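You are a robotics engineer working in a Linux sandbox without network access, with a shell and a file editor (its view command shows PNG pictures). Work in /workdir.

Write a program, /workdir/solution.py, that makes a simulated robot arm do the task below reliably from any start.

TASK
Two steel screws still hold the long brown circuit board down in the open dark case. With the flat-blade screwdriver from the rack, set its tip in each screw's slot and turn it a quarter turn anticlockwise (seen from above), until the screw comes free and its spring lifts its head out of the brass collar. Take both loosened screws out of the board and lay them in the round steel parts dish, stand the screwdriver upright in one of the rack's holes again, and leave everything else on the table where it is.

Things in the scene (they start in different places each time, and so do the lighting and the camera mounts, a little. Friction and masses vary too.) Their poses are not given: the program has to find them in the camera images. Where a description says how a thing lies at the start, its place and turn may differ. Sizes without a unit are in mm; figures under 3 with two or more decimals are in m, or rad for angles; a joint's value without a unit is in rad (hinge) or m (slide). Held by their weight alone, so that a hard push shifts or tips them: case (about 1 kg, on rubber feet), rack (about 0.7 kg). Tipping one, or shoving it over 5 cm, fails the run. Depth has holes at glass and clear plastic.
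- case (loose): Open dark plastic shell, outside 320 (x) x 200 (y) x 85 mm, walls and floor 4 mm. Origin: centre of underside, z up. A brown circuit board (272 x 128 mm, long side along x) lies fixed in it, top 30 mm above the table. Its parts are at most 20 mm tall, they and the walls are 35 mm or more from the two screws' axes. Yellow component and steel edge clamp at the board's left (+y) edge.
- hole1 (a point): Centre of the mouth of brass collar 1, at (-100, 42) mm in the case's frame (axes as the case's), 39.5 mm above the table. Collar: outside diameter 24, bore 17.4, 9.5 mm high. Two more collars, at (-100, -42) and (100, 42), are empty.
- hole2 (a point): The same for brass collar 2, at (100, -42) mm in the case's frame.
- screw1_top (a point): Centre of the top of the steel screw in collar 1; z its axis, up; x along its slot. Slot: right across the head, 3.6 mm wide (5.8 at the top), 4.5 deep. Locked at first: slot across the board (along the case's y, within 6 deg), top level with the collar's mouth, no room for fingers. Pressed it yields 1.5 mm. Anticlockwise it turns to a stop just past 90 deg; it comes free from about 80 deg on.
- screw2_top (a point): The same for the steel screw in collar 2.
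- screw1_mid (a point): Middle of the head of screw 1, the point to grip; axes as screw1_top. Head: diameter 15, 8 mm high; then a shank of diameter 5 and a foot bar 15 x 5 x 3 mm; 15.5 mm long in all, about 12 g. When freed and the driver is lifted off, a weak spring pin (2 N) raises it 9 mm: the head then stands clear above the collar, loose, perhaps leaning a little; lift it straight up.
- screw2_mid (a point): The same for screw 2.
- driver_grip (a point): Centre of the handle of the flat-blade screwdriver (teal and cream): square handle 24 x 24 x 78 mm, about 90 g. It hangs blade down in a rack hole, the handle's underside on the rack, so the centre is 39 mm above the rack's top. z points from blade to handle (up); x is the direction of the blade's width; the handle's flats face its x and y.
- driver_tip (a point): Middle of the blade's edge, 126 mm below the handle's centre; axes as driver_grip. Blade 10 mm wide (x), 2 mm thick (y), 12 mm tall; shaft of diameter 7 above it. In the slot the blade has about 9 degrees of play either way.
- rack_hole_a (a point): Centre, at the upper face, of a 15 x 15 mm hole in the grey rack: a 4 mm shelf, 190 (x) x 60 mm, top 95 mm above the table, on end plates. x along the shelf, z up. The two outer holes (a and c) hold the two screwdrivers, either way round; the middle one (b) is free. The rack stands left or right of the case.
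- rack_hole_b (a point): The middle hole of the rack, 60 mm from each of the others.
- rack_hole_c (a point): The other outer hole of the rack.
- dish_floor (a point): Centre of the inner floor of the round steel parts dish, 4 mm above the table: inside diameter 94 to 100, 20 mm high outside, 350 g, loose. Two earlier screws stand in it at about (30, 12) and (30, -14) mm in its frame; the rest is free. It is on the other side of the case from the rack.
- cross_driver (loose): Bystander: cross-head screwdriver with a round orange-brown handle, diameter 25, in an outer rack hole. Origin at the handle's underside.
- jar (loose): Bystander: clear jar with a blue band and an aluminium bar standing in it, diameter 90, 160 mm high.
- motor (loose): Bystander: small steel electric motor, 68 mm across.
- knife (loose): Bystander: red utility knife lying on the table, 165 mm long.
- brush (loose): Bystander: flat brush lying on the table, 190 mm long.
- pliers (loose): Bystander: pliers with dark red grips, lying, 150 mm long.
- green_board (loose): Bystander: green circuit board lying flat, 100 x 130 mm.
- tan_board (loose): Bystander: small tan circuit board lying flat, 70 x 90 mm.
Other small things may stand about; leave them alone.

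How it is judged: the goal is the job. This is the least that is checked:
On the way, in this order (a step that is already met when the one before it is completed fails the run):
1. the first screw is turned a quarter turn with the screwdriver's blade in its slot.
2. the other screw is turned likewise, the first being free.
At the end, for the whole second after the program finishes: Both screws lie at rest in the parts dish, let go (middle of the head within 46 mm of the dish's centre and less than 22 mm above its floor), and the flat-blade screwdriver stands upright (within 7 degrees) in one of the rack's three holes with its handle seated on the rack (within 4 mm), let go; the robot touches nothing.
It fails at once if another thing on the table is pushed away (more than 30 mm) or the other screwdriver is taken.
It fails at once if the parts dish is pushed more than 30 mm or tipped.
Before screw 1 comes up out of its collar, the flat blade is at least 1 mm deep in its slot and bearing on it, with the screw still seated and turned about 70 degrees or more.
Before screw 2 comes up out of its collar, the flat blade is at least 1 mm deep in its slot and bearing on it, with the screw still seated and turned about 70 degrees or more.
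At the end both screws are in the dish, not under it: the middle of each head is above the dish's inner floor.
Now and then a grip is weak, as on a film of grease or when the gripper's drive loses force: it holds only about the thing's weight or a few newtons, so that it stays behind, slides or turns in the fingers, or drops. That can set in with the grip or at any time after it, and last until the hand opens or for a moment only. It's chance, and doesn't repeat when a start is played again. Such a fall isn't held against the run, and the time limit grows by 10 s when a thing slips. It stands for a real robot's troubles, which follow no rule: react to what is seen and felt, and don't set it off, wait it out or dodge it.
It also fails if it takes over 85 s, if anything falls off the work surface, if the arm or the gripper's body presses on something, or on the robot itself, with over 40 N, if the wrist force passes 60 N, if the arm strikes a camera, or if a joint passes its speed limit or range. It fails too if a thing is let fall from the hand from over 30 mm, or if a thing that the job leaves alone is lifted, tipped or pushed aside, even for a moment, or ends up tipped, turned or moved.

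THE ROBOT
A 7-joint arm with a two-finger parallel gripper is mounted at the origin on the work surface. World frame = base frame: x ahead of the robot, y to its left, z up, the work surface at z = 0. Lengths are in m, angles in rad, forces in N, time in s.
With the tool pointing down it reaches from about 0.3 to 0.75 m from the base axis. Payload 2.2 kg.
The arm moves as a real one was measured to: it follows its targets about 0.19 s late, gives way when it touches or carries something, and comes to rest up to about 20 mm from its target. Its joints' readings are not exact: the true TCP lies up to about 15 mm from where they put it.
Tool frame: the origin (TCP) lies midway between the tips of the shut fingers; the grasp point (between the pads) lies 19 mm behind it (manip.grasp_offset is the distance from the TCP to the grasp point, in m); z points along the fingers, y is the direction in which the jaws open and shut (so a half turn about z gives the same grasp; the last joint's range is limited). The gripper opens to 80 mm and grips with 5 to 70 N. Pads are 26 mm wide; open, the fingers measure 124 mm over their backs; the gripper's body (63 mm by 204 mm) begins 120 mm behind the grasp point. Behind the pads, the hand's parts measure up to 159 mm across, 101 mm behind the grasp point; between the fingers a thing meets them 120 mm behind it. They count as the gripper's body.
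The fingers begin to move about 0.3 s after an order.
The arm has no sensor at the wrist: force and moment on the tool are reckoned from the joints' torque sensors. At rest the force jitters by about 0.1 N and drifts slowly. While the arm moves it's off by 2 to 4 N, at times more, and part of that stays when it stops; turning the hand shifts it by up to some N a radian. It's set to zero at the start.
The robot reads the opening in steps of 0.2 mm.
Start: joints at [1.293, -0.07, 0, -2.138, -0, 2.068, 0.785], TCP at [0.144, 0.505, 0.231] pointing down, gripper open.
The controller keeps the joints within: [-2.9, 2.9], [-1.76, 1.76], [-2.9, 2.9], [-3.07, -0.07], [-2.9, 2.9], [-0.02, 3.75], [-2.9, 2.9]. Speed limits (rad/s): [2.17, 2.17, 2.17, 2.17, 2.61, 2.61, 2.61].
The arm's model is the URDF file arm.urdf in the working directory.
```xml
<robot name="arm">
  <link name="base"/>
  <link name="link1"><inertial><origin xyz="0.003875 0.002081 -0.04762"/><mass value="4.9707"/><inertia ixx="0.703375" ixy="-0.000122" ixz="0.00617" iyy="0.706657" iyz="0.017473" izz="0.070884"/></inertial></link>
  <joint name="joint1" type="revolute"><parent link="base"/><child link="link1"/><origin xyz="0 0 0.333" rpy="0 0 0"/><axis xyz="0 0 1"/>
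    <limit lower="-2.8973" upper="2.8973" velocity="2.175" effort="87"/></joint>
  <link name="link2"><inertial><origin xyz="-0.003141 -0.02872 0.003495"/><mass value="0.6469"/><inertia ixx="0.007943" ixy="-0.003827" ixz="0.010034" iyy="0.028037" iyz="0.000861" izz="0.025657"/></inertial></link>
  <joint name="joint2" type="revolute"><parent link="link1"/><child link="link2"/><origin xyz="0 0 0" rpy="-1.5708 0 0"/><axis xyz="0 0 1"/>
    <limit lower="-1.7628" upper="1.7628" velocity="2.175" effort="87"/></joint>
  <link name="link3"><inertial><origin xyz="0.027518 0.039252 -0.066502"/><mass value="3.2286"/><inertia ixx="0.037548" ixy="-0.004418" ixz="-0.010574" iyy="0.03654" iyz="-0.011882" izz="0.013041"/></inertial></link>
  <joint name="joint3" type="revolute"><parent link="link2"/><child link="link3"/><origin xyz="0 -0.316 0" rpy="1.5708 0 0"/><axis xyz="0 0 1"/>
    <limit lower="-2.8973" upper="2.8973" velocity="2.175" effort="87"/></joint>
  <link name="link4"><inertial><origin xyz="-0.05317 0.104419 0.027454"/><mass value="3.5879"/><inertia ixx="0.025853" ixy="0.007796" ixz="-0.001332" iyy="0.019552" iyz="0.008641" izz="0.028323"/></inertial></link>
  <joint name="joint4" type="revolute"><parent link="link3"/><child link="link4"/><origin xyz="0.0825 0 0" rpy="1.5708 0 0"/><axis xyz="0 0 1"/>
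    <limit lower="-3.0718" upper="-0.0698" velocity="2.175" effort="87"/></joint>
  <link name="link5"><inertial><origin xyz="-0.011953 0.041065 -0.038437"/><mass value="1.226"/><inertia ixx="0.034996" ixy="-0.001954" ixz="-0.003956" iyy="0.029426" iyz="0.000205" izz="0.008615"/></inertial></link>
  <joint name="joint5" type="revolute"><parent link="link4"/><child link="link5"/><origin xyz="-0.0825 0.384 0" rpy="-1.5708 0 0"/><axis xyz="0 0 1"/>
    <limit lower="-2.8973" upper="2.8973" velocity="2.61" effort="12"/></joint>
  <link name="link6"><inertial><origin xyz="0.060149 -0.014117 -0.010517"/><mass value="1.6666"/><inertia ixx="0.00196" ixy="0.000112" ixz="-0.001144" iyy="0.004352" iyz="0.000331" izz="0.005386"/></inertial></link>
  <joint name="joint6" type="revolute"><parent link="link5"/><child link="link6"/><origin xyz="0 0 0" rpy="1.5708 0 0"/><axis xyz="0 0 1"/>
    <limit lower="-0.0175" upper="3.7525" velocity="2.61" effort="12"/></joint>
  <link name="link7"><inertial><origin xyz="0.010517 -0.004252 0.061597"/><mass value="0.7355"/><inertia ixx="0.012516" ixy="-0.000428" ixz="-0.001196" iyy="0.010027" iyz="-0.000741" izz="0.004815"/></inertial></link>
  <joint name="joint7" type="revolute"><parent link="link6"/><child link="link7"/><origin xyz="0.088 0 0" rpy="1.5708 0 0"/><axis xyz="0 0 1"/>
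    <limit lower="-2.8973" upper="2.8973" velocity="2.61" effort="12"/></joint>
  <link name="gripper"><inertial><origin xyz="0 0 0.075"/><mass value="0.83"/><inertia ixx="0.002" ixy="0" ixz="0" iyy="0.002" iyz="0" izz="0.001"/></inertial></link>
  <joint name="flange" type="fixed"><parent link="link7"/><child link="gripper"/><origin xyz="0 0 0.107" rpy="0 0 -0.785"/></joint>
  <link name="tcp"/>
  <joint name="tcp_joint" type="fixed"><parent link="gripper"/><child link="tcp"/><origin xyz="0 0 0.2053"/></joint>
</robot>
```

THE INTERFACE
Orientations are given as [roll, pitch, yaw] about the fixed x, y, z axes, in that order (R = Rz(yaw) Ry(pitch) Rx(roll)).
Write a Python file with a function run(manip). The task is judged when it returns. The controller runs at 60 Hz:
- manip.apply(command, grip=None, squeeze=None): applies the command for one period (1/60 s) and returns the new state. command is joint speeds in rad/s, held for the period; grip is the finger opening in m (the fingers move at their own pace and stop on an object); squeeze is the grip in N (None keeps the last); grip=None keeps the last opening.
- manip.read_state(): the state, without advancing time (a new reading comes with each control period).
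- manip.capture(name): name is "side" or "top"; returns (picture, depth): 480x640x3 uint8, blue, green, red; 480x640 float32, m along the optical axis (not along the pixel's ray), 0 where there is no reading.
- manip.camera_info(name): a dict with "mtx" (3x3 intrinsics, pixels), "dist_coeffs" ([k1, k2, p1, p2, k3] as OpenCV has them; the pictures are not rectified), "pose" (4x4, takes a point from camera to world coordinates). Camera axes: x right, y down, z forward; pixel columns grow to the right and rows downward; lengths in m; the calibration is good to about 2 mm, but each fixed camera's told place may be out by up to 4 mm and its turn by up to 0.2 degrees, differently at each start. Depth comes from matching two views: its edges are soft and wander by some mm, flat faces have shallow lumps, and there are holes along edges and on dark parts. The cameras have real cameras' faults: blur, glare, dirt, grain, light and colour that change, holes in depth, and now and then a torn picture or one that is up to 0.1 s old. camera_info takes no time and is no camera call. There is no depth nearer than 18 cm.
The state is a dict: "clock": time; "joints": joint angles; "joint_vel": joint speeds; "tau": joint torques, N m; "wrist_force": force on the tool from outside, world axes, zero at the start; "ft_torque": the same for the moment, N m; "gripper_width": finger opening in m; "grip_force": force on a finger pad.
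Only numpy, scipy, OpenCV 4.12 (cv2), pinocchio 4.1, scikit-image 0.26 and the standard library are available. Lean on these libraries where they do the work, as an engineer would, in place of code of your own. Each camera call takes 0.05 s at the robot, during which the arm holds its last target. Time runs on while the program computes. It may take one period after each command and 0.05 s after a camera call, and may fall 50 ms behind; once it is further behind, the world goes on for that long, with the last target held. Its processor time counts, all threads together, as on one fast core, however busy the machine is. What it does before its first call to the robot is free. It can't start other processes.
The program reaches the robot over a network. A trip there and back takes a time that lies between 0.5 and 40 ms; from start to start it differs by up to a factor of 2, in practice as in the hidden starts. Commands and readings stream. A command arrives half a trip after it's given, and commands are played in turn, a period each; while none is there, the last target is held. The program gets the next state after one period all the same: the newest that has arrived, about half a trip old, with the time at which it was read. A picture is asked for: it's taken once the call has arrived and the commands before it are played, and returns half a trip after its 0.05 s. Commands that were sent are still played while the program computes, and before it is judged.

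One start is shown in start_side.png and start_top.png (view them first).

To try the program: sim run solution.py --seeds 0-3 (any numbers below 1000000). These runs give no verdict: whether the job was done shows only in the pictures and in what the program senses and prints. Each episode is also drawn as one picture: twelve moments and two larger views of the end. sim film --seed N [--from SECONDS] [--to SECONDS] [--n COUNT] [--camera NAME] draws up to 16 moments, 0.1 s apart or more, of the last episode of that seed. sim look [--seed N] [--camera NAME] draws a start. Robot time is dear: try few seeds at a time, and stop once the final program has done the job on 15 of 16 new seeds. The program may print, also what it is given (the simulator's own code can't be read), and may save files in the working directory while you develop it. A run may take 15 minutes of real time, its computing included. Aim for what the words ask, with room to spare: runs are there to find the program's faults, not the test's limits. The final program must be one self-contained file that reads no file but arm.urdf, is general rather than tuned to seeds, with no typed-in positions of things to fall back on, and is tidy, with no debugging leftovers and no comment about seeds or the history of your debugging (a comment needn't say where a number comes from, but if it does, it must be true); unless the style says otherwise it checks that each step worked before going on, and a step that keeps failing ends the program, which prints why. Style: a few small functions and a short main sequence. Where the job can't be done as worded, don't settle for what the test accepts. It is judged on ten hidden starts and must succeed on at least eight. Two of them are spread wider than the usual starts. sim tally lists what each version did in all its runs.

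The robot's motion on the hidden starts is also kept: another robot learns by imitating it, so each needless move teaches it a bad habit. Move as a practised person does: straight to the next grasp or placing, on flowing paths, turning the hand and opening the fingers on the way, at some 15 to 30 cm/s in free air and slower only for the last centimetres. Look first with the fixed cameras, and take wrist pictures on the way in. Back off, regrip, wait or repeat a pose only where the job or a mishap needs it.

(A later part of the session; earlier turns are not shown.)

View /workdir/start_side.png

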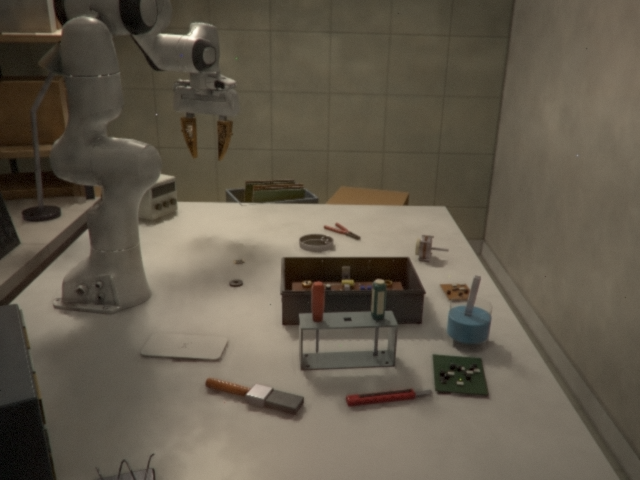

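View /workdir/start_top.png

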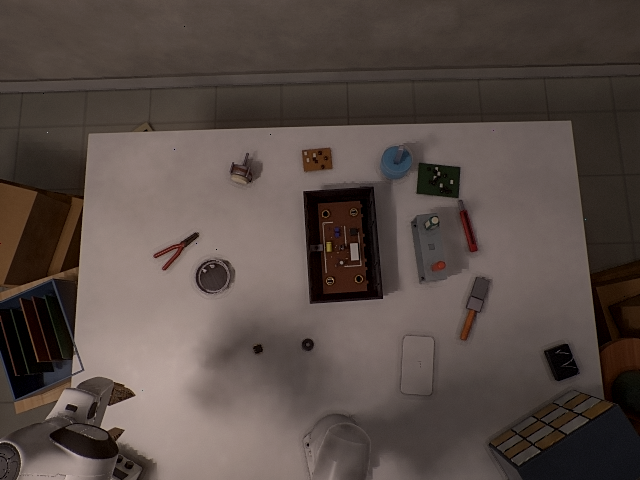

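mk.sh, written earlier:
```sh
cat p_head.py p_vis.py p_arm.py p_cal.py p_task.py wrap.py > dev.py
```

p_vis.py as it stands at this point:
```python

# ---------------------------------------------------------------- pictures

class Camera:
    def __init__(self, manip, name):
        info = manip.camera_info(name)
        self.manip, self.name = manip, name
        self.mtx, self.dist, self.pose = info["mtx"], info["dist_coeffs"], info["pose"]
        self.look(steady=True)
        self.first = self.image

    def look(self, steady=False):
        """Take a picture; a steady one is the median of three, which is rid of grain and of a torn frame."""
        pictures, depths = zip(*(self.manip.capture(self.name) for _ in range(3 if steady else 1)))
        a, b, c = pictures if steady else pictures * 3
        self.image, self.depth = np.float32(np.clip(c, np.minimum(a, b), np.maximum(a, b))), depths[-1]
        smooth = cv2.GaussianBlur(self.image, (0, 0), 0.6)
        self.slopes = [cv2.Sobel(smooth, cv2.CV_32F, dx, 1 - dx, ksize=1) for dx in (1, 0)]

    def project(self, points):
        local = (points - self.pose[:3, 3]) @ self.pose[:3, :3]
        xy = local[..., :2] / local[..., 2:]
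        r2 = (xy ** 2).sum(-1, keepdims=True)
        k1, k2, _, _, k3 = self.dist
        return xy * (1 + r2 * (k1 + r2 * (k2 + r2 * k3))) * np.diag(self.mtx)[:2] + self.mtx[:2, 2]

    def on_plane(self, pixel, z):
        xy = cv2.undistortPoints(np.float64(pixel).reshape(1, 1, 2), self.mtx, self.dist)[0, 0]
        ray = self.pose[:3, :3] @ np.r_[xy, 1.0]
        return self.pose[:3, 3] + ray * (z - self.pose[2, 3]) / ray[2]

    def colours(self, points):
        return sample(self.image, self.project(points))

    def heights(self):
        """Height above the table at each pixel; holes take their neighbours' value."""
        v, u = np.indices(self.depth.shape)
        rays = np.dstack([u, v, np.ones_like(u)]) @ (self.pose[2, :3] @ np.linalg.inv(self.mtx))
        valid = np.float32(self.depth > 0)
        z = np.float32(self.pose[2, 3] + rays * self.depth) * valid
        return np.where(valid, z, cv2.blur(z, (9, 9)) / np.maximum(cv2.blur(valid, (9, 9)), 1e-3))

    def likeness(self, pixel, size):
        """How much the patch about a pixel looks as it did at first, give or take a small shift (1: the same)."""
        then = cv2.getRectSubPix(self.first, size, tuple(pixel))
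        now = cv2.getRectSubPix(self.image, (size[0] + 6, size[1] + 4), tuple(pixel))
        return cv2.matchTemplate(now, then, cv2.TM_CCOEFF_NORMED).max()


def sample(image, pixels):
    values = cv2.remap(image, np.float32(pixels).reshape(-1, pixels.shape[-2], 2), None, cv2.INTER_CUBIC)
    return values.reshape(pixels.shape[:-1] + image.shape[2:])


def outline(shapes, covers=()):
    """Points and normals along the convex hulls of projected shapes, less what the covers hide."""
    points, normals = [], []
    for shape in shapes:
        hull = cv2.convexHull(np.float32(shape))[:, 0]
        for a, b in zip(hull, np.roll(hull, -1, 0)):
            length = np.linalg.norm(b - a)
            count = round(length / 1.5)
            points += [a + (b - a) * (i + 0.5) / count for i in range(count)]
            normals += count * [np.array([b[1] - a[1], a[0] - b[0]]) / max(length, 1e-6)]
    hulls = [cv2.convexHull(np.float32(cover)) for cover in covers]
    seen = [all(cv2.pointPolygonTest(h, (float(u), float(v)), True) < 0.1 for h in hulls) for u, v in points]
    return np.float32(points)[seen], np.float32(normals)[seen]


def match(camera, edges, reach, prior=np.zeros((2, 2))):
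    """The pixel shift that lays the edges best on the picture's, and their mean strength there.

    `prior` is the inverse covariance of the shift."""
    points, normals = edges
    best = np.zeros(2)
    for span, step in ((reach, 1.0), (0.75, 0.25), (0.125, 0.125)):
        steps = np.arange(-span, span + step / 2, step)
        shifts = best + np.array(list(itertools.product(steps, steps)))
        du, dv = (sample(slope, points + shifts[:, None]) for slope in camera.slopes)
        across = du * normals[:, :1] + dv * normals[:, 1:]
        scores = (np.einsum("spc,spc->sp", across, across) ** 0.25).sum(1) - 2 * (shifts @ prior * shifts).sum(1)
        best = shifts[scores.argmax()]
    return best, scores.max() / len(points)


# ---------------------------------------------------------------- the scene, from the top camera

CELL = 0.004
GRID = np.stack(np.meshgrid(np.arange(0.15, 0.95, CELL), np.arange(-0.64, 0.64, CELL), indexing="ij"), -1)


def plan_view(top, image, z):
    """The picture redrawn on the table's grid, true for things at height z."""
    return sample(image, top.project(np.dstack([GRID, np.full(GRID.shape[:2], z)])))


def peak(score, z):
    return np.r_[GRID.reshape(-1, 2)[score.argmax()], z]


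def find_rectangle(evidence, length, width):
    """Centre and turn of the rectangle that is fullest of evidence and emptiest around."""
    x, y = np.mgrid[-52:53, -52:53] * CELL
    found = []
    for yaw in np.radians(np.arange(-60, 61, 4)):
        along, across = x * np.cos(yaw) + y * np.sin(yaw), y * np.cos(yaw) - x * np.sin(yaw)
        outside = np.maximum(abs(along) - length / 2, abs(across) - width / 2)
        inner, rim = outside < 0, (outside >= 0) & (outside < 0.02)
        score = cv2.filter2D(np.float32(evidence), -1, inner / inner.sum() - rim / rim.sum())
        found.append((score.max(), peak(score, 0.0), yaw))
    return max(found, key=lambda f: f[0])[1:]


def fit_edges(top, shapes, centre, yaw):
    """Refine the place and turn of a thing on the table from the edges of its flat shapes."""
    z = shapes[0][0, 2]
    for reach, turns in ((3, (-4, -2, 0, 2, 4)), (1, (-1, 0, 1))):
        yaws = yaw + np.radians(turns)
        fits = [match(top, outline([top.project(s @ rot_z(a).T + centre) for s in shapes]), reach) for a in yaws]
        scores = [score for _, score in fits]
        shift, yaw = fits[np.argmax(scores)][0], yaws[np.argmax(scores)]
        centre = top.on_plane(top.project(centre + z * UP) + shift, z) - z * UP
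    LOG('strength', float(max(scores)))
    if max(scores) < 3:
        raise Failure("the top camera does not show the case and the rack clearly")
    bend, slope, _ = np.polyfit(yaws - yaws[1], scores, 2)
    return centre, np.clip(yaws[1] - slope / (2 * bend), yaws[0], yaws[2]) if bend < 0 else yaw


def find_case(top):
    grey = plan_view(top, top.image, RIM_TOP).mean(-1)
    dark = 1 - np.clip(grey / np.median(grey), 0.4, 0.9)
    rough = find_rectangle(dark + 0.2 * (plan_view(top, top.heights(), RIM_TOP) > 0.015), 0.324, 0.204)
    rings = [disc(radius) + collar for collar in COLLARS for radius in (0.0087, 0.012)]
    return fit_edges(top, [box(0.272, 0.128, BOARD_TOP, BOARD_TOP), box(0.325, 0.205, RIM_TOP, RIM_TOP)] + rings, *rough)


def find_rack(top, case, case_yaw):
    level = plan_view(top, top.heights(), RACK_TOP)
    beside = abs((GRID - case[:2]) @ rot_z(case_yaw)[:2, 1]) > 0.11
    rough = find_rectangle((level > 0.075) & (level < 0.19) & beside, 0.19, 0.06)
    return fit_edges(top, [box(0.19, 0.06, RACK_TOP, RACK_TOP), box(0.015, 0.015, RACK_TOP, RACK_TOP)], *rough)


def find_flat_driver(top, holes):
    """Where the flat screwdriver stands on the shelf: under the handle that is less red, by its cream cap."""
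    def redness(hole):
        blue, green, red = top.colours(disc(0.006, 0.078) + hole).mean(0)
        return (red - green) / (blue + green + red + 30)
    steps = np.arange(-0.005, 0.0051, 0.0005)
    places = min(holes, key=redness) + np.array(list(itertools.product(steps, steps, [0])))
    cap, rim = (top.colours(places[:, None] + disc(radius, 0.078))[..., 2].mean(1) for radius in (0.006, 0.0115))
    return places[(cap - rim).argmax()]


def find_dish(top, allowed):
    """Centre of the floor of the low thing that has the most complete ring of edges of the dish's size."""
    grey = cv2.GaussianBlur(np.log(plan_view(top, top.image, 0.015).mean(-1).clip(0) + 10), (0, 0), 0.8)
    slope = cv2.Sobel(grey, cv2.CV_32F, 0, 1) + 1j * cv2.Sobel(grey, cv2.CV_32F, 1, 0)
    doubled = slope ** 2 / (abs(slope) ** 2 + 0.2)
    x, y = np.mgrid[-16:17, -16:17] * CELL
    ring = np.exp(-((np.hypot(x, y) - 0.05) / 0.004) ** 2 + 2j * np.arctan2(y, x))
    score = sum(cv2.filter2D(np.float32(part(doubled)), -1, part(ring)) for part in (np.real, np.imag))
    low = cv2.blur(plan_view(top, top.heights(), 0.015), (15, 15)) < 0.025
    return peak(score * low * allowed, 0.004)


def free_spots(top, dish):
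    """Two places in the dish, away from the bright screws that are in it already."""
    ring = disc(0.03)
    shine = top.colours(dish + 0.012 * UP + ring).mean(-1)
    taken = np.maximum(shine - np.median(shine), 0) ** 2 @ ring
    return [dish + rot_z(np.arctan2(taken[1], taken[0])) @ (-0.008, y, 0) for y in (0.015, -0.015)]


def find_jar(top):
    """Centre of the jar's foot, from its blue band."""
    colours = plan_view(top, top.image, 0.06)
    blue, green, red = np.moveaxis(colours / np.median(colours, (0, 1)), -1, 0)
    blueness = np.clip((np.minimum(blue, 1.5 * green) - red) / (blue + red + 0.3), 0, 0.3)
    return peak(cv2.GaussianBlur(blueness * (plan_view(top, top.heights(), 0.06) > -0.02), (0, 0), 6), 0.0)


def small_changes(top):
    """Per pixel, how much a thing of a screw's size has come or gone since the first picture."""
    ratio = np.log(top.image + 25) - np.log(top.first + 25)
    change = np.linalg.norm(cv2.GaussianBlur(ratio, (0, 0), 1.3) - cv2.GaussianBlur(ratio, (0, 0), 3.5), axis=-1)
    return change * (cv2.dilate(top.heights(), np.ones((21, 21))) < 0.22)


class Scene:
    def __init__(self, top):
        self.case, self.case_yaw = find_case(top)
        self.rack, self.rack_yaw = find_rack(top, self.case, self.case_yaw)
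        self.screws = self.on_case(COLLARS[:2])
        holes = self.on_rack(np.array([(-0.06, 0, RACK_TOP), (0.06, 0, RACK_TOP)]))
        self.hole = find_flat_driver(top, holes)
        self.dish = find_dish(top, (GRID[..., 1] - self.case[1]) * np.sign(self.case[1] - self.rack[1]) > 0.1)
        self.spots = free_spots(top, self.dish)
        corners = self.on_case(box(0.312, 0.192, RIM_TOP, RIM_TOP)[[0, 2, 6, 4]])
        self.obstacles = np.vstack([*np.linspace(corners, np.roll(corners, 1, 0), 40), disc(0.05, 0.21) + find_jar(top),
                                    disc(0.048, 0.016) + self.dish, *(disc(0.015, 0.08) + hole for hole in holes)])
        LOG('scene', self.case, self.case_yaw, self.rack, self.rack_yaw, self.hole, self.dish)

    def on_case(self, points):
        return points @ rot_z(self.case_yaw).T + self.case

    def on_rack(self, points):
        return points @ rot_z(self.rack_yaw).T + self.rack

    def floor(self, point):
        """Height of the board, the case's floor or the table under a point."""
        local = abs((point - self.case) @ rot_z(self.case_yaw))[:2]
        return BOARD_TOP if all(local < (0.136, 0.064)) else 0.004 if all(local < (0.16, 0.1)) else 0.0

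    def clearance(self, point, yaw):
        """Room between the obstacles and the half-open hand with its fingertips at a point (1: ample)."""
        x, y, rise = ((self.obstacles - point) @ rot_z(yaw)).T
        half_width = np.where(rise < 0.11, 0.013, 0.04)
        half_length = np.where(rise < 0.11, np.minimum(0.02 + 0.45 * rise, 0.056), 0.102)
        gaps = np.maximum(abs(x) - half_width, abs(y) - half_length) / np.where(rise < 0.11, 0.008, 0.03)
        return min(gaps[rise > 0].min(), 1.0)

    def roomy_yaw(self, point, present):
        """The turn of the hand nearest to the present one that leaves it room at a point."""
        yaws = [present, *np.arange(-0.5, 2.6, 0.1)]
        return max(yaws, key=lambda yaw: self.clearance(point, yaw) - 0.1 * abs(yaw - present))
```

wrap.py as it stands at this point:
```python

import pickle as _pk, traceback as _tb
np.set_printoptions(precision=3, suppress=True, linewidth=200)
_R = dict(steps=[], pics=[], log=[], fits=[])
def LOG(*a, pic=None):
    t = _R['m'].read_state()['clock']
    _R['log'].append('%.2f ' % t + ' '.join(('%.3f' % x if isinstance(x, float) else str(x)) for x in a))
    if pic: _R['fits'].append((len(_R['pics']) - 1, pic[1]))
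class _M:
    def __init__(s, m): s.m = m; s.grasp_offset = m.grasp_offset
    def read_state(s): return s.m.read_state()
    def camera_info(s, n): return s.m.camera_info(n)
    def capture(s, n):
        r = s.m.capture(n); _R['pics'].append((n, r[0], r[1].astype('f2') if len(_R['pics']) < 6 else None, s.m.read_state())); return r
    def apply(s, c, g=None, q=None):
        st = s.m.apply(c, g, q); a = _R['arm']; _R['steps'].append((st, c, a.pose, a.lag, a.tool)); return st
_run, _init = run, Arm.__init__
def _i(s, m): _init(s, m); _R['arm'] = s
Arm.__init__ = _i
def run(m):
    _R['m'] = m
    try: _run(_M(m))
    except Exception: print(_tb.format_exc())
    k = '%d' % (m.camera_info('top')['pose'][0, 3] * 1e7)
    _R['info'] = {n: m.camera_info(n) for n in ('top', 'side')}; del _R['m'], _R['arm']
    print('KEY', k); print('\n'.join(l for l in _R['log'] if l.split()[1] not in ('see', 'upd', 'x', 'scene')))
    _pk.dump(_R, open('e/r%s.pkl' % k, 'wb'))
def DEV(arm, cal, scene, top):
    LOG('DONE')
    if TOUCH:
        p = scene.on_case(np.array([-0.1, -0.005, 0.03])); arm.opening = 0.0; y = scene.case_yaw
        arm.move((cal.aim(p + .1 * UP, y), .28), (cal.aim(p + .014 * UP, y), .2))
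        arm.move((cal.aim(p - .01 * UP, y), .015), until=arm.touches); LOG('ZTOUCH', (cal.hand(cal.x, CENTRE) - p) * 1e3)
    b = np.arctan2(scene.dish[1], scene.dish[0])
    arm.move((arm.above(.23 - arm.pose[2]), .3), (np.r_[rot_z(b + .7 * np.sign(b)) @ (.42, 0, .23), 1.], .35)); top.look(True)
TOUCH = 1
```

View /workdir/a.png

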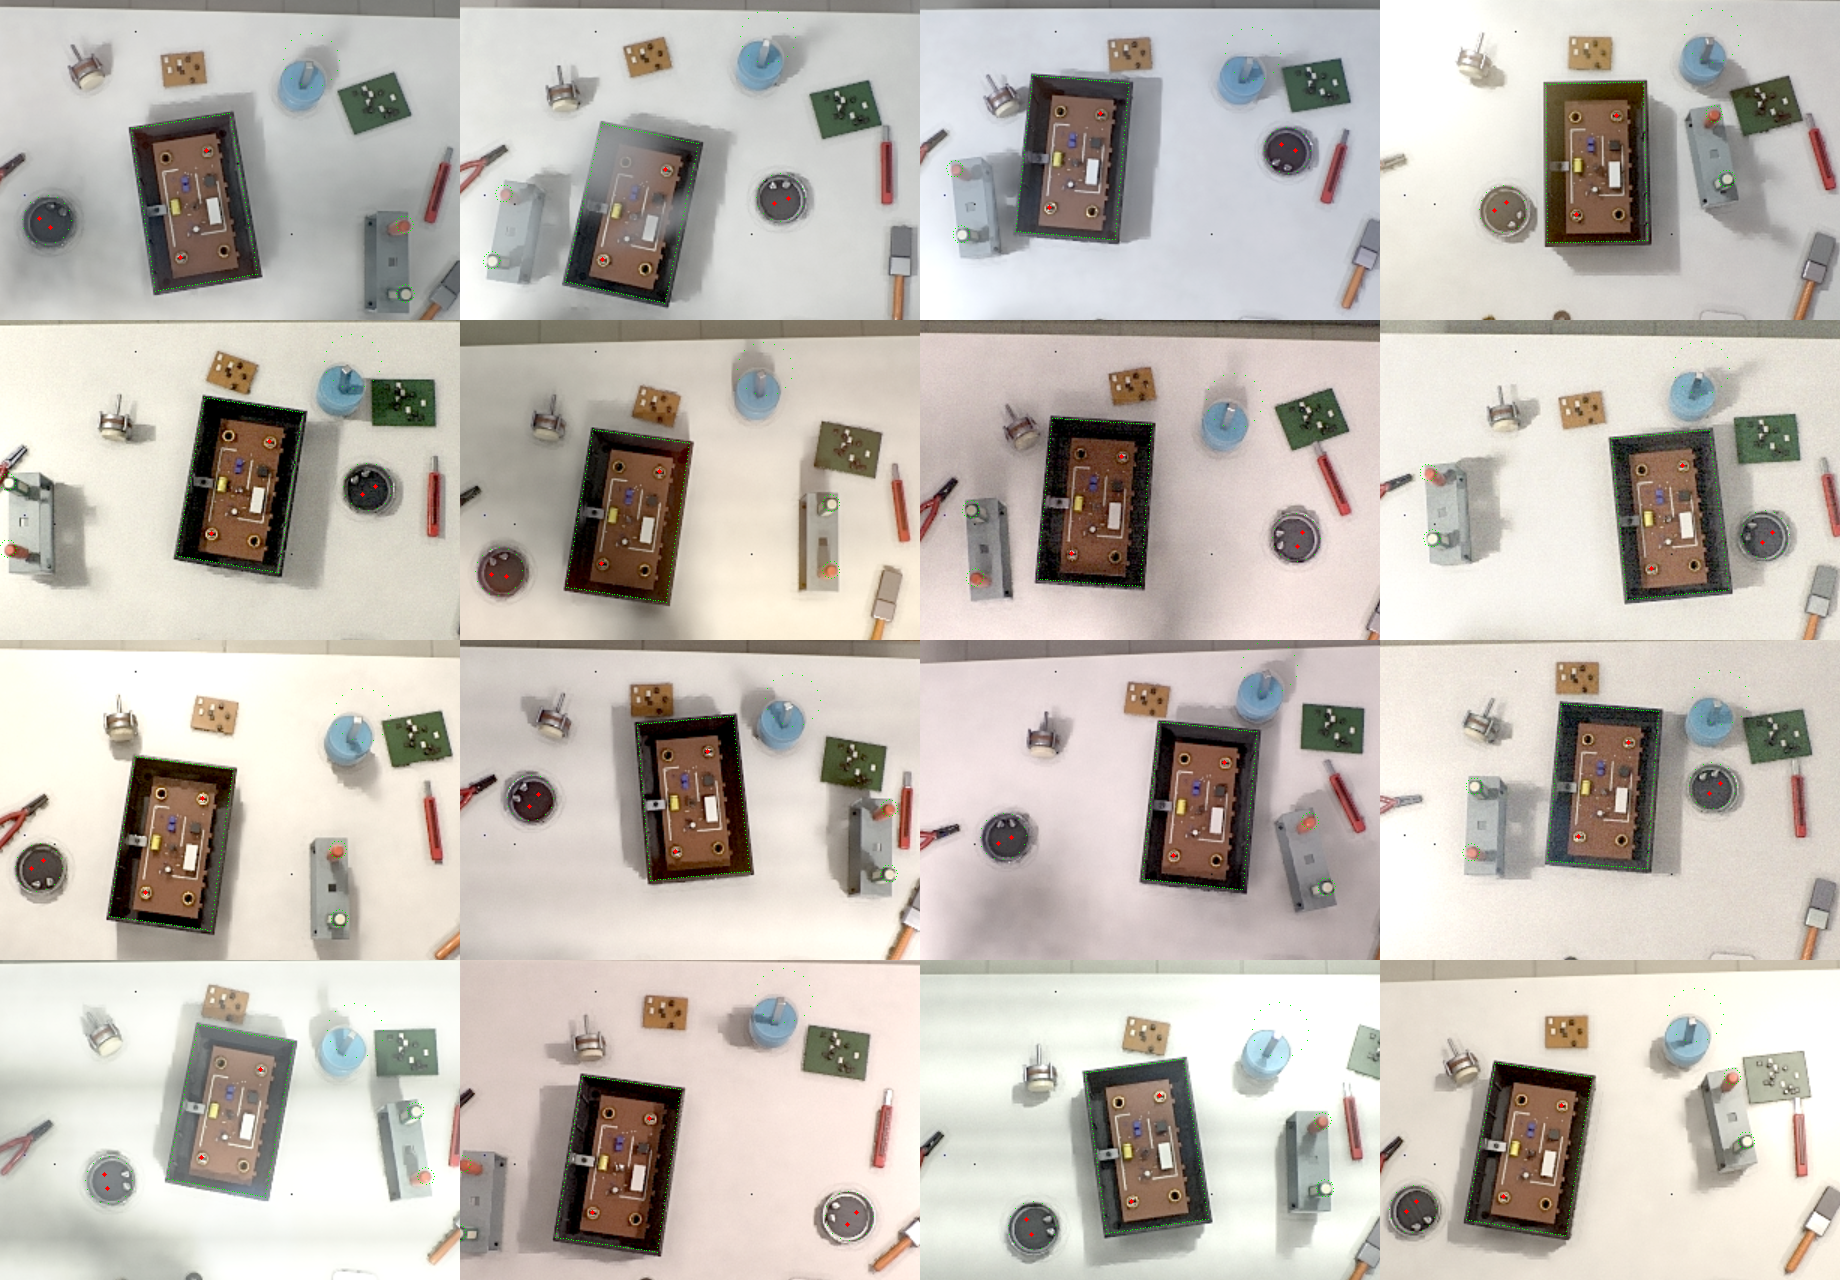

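```bash
cd /workdir; sed -i 's/disc(0.048, 0.016) + self.dish/disc(0.053, 0.016) + self.dish/' p_vis.py; sed -i "s/not in ('see', 'upd', 'x', 'scene')/not in ('see', 'upd', 'x', 'scene', 'strength')/" wrap.py; sh mk.sh; sim run dev.py --seeds 5-8
```

```text
seed 5: ran (44.41 s, 0.4 s of it while the program computed)
  peaks (forces smoothed over 0.04 s; joint_speed as a share of its limit): {'wrist_N': 11.19, 'joint_speed': 0.62}
  printed:
    KEY 3632236
    4.10 took 21.840 59.995
    8.47 pressed True False [ 0.584  0.178 -6.118]
    10.27 turned 106.227 [-0.387 -0.338 -6.321]
    14.61 pressed True False [ 0.702 -0.136 -5.394]
    16.41 turned 106.193 [-2.094 -0.633 -5.825]
    21.36 lowered [  0.314  -0.086 -87.173]
    21.41 like 0.975
    24.68 grasp 11.544 6.002 [0.008 0.163 0.645] 1.705
    28.41 deliver False 12.012 3.846 [ 0.023 -0.015  0.344] 1.500
    31.96 grasp 11.700 6.000 [0.125 0.205 0.286] 1.500
    35.17 deliver False 12.012 3.789 [ 0.102 -0.412  0.636] 1.300
    36.16 DONE
    40.01 ZTOUCH [ 0.262 -0.335 -0.57 ]
seed 6: ran (55.88 s, 0.48 s of it while the program computed)
  peaks (forces smoothed over 0.04 s; joint_speed as a share of its limit): {'wrist_N': 12.57, 'joint_speed': 0.63}
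  printed:
    KEY 3559183
    4.46 took 22.152 59.560
    8.91 pressed False True [ 0.961  0.213 -9.793]
    8.91 regrip 23.400 9.411
    9.57 regripped 21.372 59.999
    11.68 pressed True False [ 0.437 -0.109 -1.108]
    12.03 felt True 21 [1.268 2.825 3.101]
    14.03 turned 106.203 [-0.098  1.763 -6.3  ]
    18.07 pressed True False [ 0.53  -0.243 -4.835]
    19.87 turned 106.176 [-1.829 -0.796 -5.831]
    24.53 lowered [  0.359  -1.858 -86.057]
    24.58 like 0.933
    27.93 grasp 10.452 6.000 [ 0.388 -0.372  0.812] 1.693
    31.42 deliver False 10.764 4.580 [ 0.079 -0.171  0.534] 1.693
    34.93 grasp 10.452 6.002 [0.047 0.362 0.237] 1.693
    35.48 deliver True 6.552 0.000 [-0.631  0.122  2.695] 1.693
    38.87 search [ 0.69  -0.02   0.036] 0.859 0.382
    42.78 grasp 6.084 4.754 [-0.24   3.564 -0.118] 0.100
    46.05 deliver False 17.160 5.303 [ -8.891   3.84  -18.914] 0.100
    46.98 DONE
    51.47 ZTOUCH [ 0.105 -0.125 -9.885]
seed 7: ran (44.08 s, 0.41 s of it while the program computed)
  peaks (forces smoothed over 0.04 s; joint_speed as a share of its limit): {'wrist_N': 6.72, 'joint_speed': 0.77}
  printed:
    KEY 3457879
    5.42 took 22.776 59.997
    9.71 pressed True False [ 1.071  0.825 -5.833]
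    11.51 turned 106.208 [ 0.905  0.037 -5.992]
    15.59 pressed True False [ 0.548 -0.414 -5.048]
    17.39 turned 106.211 [ 0.48  -0.508 -5.685]
    22.32 lowered [  0.431  -0.46  -87.18 ]
    22.38 like 0.988
    26.36 grasp 11.544 6.000 [0.072 0.131 0.48 ] 1.595
    29.02 deliver False 12.168 1.438 [ 0.332 -0.315  0.472] 1.595
    32.34 grasp 10.140 6.000 [ 0.168 -0.42   0.326] 1.595
    35.56 deliver False 10.452 4.629 [-0.054  0.425  0.661] 1.595
    36.56 DONE
    40.11 ZTOUCH [ 0.448  0.312 -0.886]
seed 8: ran (69.16 s, 0.47 s of it while the program computed)
  peaks (forces smoothed over 0.04 s; joint_speed as a share of its limit): {'wrist_N': 49.74, 'joint_speed': 0.68}
  printed:
    Stopped: the fingers do not come free
    KEY 3593997
    6.15 took 22.776 59.995
    10.55 pressed True False [ 1.654  0.223 -6.335]
    12.35 turned 106.196 [ 0.258 -0.36  -6.435]
    15.35 pressed True False [-2.083 -0.458 28.377]
    15.45 felt True 6 [1.032 0.382 2.769]
    15.73 turn slipped 105.844 59.995
    15.73 regrip 22.620 59.995
    16.40 regripped 20.748 60.006
    18.20 turned 106.174 [-0.871 -0.825 -7.646]
    23.78 lowered [ -0.691   0.314 -92.086]
    23.83 like 0.975
    27.73 grasp 12.168 6.000 [-0.024  0.394  0.682] -0.030
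    30.75 deliver False 12.480 3.184 [-0.098  0.216  0.363] -0.030
    34.58 grasp 5.928 0.000 [ 0.099 -0.27   0.262] -0.500
    38.23 search [ 0.722 -0.056  0.036] 0.515 0.153
    42.37 grasp 5.928 0.000 [0.431 0.408 1.006] -0.500
    46.02 search [ 0.738 -0.06   0.036] 0.518 0.147
    50.29 grasp 5.928 0.000 [0.367 0.201 1.717] -0.400
    54.16 search [ 0.738 -0.112  0.036] 0.512 0.132
    58.71 grasp 6.084 1.160 [-1.011  1.985 -1.114] 1.800
    63.17 search [ 0.782 -0.108  0.006] 0.527 0.091
    66.54 grasp 21.216 19.657 [ -6.315  -1.505 -45.631] 1.700
seed 5 drawn, picture: /workdir/pics/film_27_5.png
seed 6 drawn, picture: /workdir/pics/film_27_6.png
seed 7 drawn, picture: /workdir/pics/film_27_7.png
seed 8 drawn, picture: /workdir/pics/film_27_8.png
4 run
```

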